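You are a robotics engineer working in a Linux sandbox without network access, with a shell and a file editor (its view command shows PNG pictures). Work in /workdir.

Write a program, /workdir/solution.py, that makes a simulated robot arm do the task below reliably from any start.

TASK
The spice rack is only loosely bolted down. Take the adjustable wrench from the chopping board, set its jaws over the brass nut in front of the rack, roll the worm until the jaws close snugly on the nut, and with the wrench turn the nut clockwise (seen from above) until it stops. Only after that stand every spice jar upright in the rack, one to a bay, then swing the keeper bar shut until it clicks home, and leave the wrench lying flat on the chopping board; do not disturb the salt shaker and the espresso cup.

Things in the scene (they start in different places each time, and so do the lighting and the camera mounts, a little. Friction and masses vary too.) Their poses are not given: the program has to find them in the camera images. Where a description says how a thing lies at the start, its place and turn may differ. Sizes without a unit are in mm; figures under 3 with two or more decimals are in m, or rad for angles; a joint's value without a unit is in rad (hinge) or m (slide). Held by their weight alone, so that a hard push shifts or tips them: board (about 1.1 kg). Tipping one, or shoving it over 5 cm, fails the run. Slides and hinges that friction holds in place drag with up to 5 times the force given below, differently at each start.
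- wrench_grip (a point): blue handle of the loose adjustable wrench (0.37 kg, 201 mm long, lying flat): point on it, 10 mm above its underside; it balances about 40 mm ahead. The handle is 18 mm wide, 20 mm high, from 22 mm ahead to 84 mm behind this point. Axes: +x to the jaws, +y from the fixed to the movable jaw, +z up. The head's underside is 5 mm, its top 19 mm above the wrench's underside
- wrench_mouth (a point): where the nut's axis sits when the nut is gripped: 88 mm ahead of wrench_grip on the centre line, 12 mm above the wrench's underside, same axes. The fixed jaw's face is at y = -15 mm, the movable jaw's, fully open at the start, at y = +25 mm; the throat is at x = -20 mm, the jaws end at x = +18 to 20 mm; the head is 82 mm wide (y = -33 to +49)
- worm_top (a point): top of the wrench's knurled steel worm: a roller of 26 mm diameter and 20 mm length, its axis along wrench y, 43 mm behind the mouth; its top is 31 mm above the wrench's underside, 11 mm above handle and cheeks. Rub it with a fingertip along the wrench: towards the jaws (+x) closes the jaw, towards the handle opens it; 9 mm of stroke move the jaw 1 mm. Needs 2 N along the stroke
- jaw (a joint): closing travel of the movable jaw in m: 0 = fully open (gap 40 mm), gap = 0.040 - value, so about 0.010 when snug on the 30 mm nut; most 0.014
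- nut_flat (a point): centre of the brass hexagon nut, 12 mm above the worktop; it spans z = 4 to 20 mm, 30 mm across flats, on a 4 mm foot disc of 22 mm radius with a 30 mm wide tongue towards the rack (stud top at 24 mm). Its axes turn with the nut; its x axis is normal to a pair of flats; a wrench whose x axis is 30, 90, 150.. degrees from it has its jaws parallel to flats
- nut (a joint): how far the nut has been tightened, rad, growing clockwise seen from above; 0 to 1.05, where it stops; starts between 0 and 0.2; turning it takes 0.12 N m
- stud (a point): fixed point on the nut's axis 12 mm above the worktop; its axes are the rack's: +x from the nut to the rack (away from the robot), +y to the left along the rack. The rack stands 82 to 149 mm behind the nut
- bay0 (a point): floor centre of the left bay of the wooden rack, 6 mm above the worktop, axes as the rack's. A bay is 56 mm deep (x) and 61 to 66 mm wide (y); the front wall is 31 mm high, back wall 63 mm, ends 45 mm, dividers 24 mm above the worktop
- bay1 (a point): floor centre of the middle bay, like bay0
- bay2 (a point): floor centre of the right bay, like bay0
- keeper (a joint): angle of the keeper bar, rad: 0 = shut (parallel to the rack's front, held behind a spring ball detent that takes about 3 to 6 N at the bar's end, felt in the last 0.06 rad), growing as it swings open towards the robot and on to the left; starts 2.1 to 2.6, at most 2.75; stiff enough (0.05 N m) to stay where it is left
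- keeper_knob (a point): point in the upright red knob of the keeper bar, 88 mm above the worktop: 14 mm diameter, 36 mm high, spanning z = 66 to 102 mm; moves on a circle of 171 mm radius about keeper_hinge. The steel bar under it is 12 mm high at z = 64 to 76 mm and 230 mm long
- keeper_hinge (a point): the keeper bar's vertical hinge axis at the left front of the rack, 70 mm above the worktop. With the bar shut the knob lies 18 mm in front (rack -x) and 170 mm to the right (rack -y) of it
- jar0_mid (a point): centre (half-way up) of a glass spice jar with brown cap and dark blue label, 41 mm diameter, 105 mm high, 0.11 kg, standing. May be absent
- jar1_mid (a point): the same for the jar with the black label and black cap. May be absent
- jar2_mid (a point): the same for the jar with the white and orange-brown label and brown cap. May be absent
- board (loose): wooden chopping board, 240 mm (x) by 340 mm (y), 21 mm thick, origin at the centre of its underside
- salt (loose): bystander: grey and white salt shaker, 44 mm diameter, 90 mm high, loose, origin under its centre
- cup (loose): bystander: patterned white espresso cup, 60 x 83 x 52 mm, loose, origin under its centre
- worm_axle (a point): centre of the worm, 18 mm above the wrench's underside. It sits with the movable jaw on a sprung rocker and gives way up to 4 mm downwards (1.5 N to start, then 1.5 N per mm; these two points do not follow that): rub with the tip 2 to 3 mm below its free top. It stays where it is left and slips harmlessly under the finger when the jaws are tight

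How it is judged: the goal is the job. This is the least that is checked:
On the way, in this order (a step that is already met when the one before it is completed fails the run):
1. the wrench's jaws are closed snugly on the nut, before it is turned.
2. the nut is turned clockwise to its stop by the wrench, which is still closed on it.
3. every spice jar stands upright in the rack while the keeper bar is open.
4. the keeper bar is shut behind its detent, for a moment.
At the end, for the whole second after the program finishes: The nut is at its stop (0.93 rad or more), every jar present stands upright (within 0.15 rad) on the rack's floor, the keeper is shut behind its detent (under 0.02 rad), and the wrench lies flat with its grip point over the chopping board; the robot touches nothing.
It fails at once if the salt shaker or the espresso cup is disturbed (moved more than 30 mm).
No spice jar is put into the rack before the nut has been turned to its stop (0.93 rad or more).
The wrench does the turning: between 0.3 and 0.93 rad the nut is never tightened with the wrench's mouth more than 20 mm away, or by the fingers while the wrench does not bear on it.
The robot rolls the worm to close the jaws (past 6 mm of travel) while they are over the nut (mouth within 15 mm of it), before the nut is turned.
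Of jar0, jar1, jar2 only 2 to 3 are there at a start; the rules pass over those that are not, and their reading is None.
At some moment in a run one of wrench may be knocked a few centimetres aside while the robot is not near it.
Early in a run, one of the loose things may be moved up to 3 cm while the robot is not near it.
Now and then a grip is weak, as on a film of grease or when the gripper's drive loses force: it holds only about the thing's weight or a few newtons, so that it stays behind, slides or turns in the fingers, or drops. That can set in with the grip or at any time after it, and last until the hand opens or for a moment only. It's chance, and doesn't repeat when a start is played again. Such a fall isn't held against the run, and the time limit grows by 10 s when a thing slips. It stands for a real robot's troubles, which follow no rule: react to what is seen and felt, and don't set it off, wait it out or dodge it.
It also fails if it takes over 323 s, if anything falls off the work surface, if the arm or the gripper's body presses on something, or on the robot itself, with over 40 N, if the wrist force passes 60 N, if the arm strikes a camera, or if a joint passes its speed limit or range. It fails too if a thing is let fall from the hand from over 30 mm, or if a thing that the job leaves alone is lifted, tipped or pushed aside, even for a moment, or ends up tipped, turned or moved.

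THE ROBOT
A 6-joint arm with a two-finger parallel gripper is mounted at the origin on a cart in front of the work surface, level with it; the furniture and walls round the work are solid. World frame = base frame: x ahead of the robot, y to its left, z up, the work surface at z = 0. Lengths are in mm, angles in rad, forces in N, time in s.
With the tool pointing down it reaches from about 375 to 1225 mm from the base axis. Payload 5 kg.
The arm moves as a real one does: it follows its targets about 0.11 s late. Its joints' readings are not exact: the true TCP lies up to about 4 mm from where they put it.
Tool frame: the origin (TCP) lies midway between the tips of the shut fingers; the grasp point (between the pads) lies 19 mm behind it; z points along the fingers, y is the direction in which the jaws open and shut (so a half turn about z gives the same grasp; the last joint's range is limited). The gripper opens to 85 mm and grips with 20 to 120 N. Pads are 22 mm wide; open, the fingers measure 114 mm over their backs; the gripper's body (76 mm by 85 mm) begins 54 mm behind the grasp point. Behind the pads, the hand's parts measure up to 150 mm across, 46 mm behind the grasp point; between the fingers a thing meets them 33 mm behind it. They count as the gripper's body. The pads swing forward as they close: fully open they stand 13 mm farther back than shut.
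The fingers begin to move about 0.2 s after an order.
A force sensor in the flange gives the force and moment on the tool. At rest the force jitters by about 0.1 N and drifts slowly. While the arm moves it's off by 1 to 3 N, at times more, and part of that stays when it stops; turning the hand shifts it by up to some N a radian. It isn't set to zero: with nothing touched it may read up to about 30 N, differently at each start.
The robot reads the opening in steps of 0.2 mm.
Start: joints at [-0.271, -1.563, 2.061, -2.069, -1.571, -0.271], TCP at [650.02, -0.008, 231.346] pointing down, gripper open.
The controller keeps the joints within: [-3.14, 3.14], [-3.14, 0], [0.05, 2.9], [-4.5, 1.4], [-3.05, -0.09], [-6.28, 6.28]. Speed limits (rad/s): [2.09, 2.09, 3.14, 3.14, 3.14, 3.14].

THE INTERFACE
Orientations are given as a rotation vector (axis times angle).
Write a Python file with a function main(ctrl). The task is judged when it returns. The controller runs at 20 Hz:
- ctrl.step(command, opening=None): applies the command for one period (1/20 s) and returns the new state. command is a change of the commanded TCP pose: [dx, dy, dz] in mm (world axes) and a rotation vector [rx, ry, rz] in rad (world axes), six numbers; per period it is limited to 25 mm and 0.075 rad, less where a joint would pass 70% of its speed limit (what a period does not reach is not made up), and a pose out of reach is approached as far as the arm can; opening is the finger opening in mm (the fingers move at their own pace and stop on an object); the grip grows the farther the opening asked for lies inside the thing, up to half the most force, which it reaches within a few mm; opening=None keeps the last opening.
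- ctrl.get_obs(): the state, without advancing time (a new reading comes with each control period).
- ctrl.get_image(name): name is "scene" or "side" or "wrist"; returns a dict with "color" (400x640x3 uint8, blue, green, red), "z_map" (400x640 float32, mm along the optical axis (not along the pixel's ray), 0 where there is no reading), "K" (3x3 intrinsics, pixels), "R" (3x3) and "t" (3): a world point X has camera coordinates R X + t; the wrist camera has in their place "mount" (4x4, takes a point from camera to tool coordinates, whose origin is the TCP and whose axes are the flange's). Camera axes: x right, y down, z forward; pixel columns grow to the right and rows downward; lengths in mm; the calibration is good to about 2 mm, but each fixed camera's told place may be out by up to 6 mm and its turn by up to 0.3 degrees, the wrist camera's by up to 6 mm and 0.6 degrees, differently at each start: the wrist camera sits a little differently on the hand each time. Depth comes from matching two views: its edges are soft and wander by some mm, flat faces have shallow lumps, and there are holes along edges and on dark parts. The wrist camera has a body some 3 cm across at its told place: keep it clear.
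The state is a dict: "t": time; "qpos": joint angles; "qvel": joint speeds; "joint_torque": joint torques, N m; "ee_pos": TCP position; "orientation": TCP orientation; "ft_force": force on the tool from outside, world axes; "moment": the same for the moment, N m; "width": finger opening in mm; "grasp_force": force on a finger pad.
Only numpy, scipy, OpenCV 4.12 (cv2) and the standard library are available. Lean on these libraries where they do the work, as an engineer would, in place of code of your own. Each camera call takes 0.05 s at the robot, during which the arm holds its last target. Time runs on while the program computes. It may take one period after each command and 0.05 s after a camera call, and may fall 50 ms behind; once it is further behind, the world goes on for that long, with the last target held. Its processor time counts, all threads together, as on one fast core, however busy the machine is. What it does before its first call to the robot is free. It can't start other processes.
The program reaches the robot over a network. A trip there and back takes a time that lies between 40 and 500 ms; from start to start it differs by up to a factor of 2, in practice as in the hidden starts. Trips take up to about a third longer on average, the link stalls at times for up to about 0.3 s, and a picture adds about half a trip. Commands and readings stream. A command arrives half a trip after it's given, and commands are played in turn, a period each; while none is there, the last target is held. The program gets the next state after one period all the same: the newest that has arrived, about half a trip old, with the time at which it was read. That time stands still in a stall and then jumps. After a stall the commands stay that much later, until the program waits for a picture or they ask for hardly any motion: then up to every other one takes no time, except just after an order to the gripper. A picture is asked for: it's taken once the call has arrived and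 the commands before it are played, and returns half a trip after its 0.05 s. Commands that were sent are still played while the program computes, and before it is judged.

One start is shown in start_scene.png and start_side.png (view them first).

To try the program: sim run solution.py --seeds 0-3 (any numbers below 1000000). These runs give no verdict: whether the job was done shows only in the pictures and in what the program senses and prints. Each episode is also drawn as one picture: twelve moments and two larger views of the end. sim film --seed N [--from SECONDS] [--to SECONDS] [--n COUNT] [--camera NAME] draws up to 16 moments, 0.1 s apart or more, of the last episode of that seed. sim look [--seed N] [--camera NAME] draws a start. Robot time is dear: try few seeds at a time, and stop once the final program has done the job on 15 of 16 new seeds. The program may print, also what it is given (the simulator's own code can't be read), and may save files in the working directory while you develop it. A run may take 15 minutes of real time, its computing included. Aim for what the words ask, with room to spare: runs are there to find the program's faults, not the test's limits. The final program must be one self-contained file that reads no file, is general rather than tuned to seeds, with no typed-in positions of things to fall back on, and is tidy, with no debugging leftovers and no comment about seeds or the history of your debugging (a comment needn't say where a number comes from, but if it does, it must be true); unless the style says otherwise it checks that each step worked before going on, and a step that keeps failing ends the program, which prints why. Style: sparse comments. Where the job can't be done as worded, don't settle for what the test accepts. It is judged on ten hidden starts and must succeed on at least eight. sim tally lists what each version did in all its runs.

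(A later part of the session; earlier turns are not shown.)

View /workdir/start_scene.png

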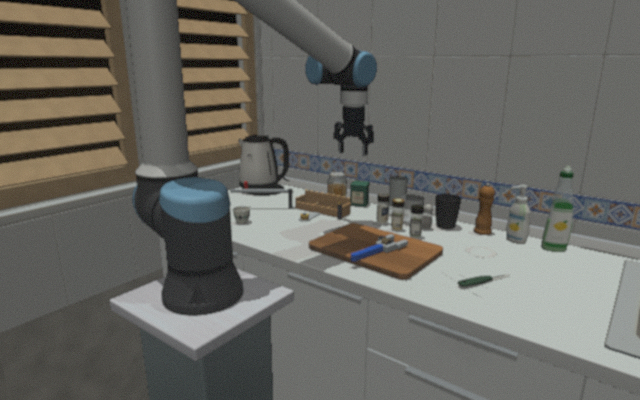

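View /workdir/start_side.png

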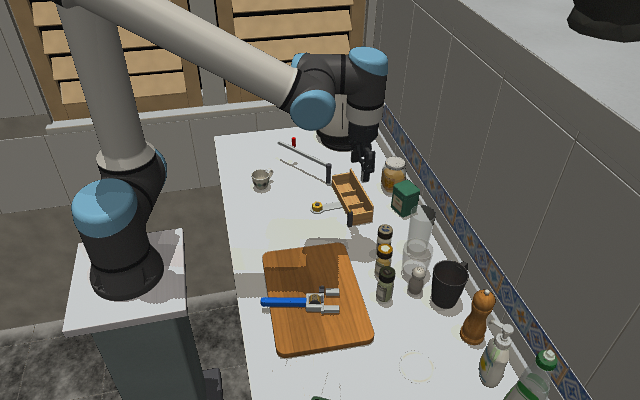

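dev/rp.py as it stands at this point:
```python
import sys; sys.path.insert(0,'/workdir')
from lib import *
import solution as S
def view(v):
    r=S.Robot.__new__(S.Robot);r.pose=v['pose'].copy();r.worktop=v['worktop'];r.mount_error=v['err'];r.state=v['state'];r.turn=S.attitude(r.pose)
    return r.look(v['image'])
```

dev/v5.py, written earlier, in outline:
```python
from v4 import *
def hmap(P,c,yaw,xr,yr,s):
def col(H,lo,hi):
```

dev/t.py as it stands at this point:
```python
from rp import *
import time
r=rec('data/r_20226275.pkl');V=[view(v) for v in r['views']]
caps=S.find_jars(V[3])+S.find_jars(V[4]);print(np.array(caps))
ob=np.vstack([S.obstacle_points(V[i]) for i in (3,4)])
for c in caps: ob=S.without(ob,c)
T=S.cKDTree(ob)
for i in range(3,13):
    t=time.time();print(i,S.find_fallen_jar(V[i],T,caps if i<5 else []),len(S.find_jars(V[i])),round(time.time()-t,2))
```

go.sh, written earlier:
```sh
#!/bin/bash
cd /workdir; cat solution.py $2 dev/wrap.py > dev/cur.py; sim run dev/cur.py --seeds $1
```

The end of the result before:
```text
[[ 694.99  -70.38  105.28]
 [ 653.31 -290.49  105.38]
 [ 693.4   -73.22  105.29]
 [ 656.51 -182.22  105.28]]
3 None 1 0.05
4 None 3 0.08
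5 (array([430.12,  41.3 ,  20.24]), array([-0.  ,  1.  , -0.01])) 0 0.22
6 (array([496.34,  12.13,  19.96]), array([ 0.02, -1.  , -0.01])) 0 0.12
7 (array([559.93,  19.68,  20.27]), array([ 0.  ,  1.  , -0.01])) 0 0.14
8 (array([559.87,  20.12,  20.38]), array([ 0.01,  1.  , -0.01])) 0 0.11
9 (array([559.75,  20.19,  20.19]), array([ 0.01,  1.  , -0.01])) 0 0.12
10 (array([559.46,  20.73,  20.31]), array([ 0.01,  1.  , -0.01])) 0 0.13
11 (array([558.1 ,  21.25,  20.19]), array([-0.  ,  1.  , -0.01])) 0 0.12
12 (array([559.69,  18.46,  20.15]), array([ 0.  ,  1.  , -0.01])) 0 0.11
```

```bash
cd /workdir; cat > dev/x_drop.py <<'E'

def _run(self):
    r=self.robot
    self.survey()
    mode={557:0,531:1,570:2}.get(int(self.nut[0]),3);print('mode',mode)
    hj=self.held_jar;n=[0]
    def held():
        n[0]+=1
        if mode==0 and n[0]==1:
            r.move(yaw=r.pose[3]+0.6);r.move(lean=-0.7,z=75);r.settle();r.grip(56);r.move(z=190);r.move(lean=0)
        if mode==1 and n[0]==2:
            r.move(to_world(self.rack,(72,to_local(self.rack,r.pose)[1])));r.settle();r.grip(56)
        if mode==2 and n[0]==3:
            r.move(z=140);r.move(to_world(self.rack,(115,20)),lean=0.9);r.move(z=80,speed=60);r.settle();r.grip(50);r.move(z=190);r.move(lean=0)
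        if mode==3 and n[0]==2:
            r.move(to_world(self.rack,(98,to_local(self.rack,r.pose)[1])));r.settle();r.grip(56)
        return hj()
    self.held_jar=held
    self.rack_jars()
Job.run=_run
E
time dev/go.sh 2-5 dev/x_drop.py
```

```text
seed 2: stopped at 14.93 s: the arm or the gripper's body pressed on something with over 40 N (gripper body on glass_b_c9) (14.93 s, 0.07 s of it while the program computed)
  peaks (forces smoothed over 0.04 s; joint_speed as a share of its limit): {'wrist_N': 56.3, 'joint_speed': 0.37}
  printed:
       3.7 s  nut at [557.6 124.2], tightened 0.14 rad
    mode 0
       7.3 s  0 of 2 jars in the rack
seed 3: stopped at 48.57 s: the force at the wrist passed 60 N (48.57 s, 0.29 s of it while the program computed)
  peaks (forces smoothed over 0.04 s; joint_speed as a share of its limit): {'wrist_N': 62.19, 'joint_speed': 0.38}
  printed:
       4.3 s  nut at [531.7 116.6], tightened 0.16 rad
    mode 1
       8.2 s  0 of 2 jars in the rack
      21.1 s  the jar has slipped
      30.0 s  0 of 2 jars in the rack
      33.8 s  a jar lies tilted by 1.58 rad
seed 4: stopped at 40.79 s: the force at the wrist passed 60 N (40.79 s, 0.39 s of it while the program computed)
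  peaks (forces smoothed over 0.04 s; joint_speed as a share of its limit): {'wrist_N': 62.39, 'joint_speed': 0.38}
  printed:
       4.2 s  nut at [570.5 141.3], tightened 0.19 rad
    mode 2
       8.0 s  0 of 3 jars in the rack
      26.5 s  the jar has slipped
      31.7 s  0 of 3 jars in the rack
      37.2 s  a jar lies tilted by 1.93 rad
seed 5: ran (93.28 s, 0.53 s of it while the program computed)
  peaks (forces smoothed over 0.04 s; joint_speed as a share of its limit): {'wrist_N': 11.87, 'joint_speed': 0.41}
  printed:
       4.1 s  nut at [563.7 109.7], tightened 0.18 rad
    mode 3
       7.7 s  0 of 2 jars in the rack
      20.3 s  the jar has slipped
      25.3 s  0 of 2 jars in the rack
      29.3 s  a jar lies tilted by 0.79 rad
      50.1 s  0 of 2 jars in the rack
      70.1 s  1 of 2 jars in the rack
      91.4 s  2 of 2 jars in the rack
      91.4 s  done
    /workdir/data/r_20602497.pkl
seed 2 drawn, picture: /workdir/pics/film_15_2.png
seed 3 drawn, picture: /workdir/pics/film_15_3.png
seed 4 drawn, picture: /workdir/pics/film_15_4.png
seed 5 drawn, picture: /workdir/pics/film_15_5.png
4 run

real	3m23.165s
user	0m0.037s
sys	0m0.031s
```

```bash
cd /workdir; sim film --seed 3 --from 33 --to 48.5 --n 12 --camera side; sim film --seed 4 --from 31 --to 40.7 --n 8 --camera wrist;  sim film --seed 3 --from 33 --to 48.5 --n 8 --camera wrist
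```

```text
picture: /workdir/pics/part_0_3.png
picture: /workdir/pics/part_1_4.png
picture: /workdir/pics/part_2_3.png
```

View /workdir/pics/part_0_3.png

View /workdir/pics/part_1_4.png

View /workdir/pics/part_2_3.png

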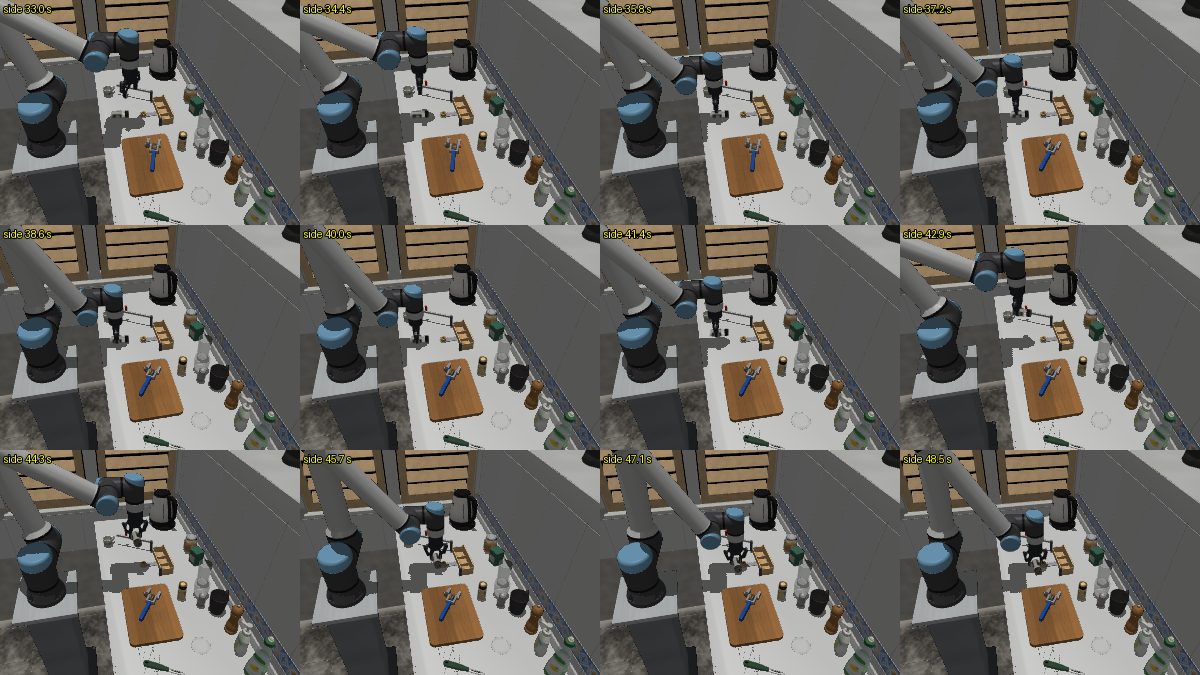

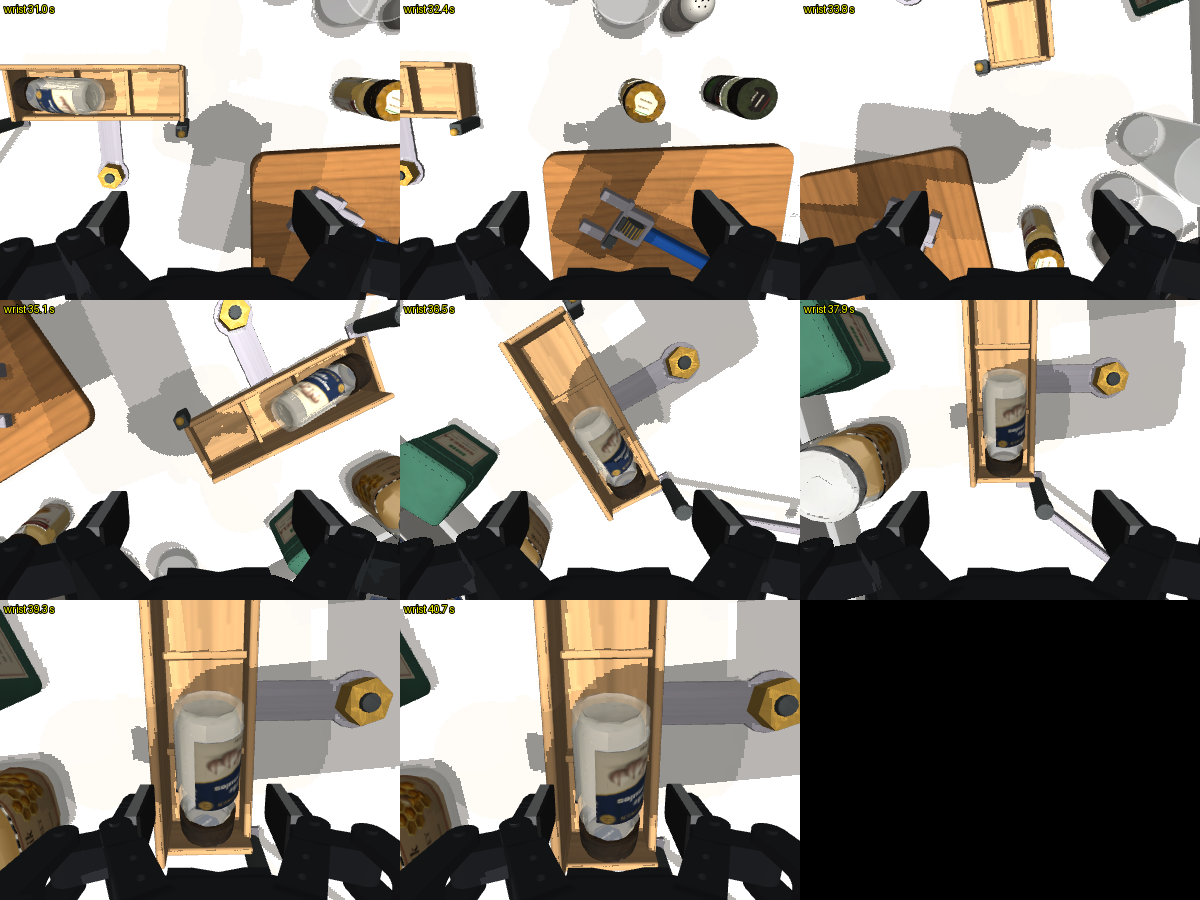

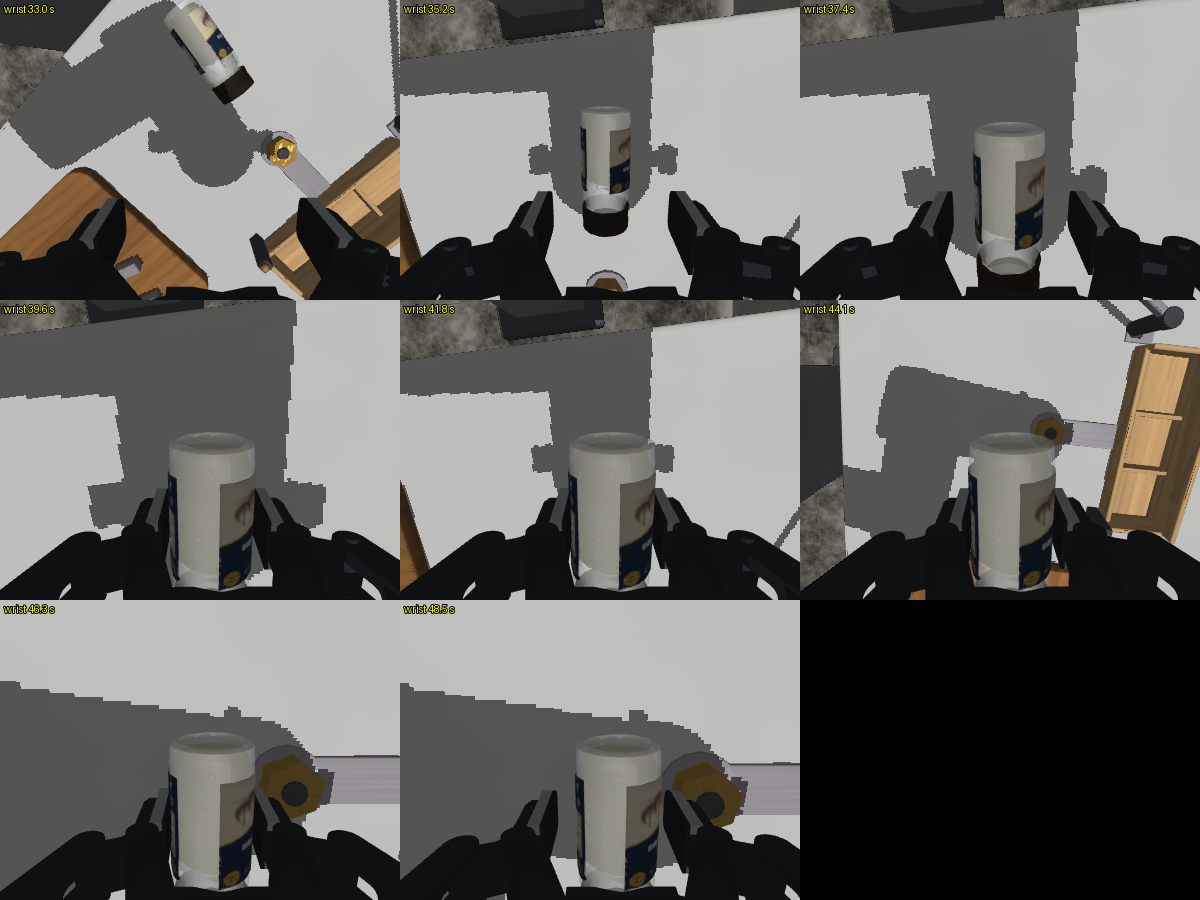

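```bash
cd /workdir; cat > dev/t.py <<'E'
from rp import *
from v5 import hmap,col
r=rec('data/r_20602497.pkl');V=[view(v) for v in r['views'][:14]]
print([round(v['t'],1) for v in r['views']])
rack=S.find_rack(V[0])
T=[]
for ids in ((3,4),(9,10),(11,)):
    ob=np.vstack([S.obstacle_points(V[i]) for i in ids])
    T.append(cv2.resize(col(hmap(ob,rack[:2],rack[2],(-200,250),(-350,200),.5),0,250),None,fx=2.4,fy=2.4,interpolation=0))
cv2.imwrite('pics/a.png',np.hstack(T))
E
python3 dev/t.py
```

View /workdir/pics/a.png

```text
[1.6, 3.3, 4.1, 6.2, 7.7, 10.4, 14.7, 19.5, 20.3, 23.7, 25.3, 29.3, 48.5, 50.1, 51.9, 56.1, 58.9, 61.0, 68.3, 70.1, 72.0, 76.3, 80.0, 82.2, 89.8, 91.4]
```

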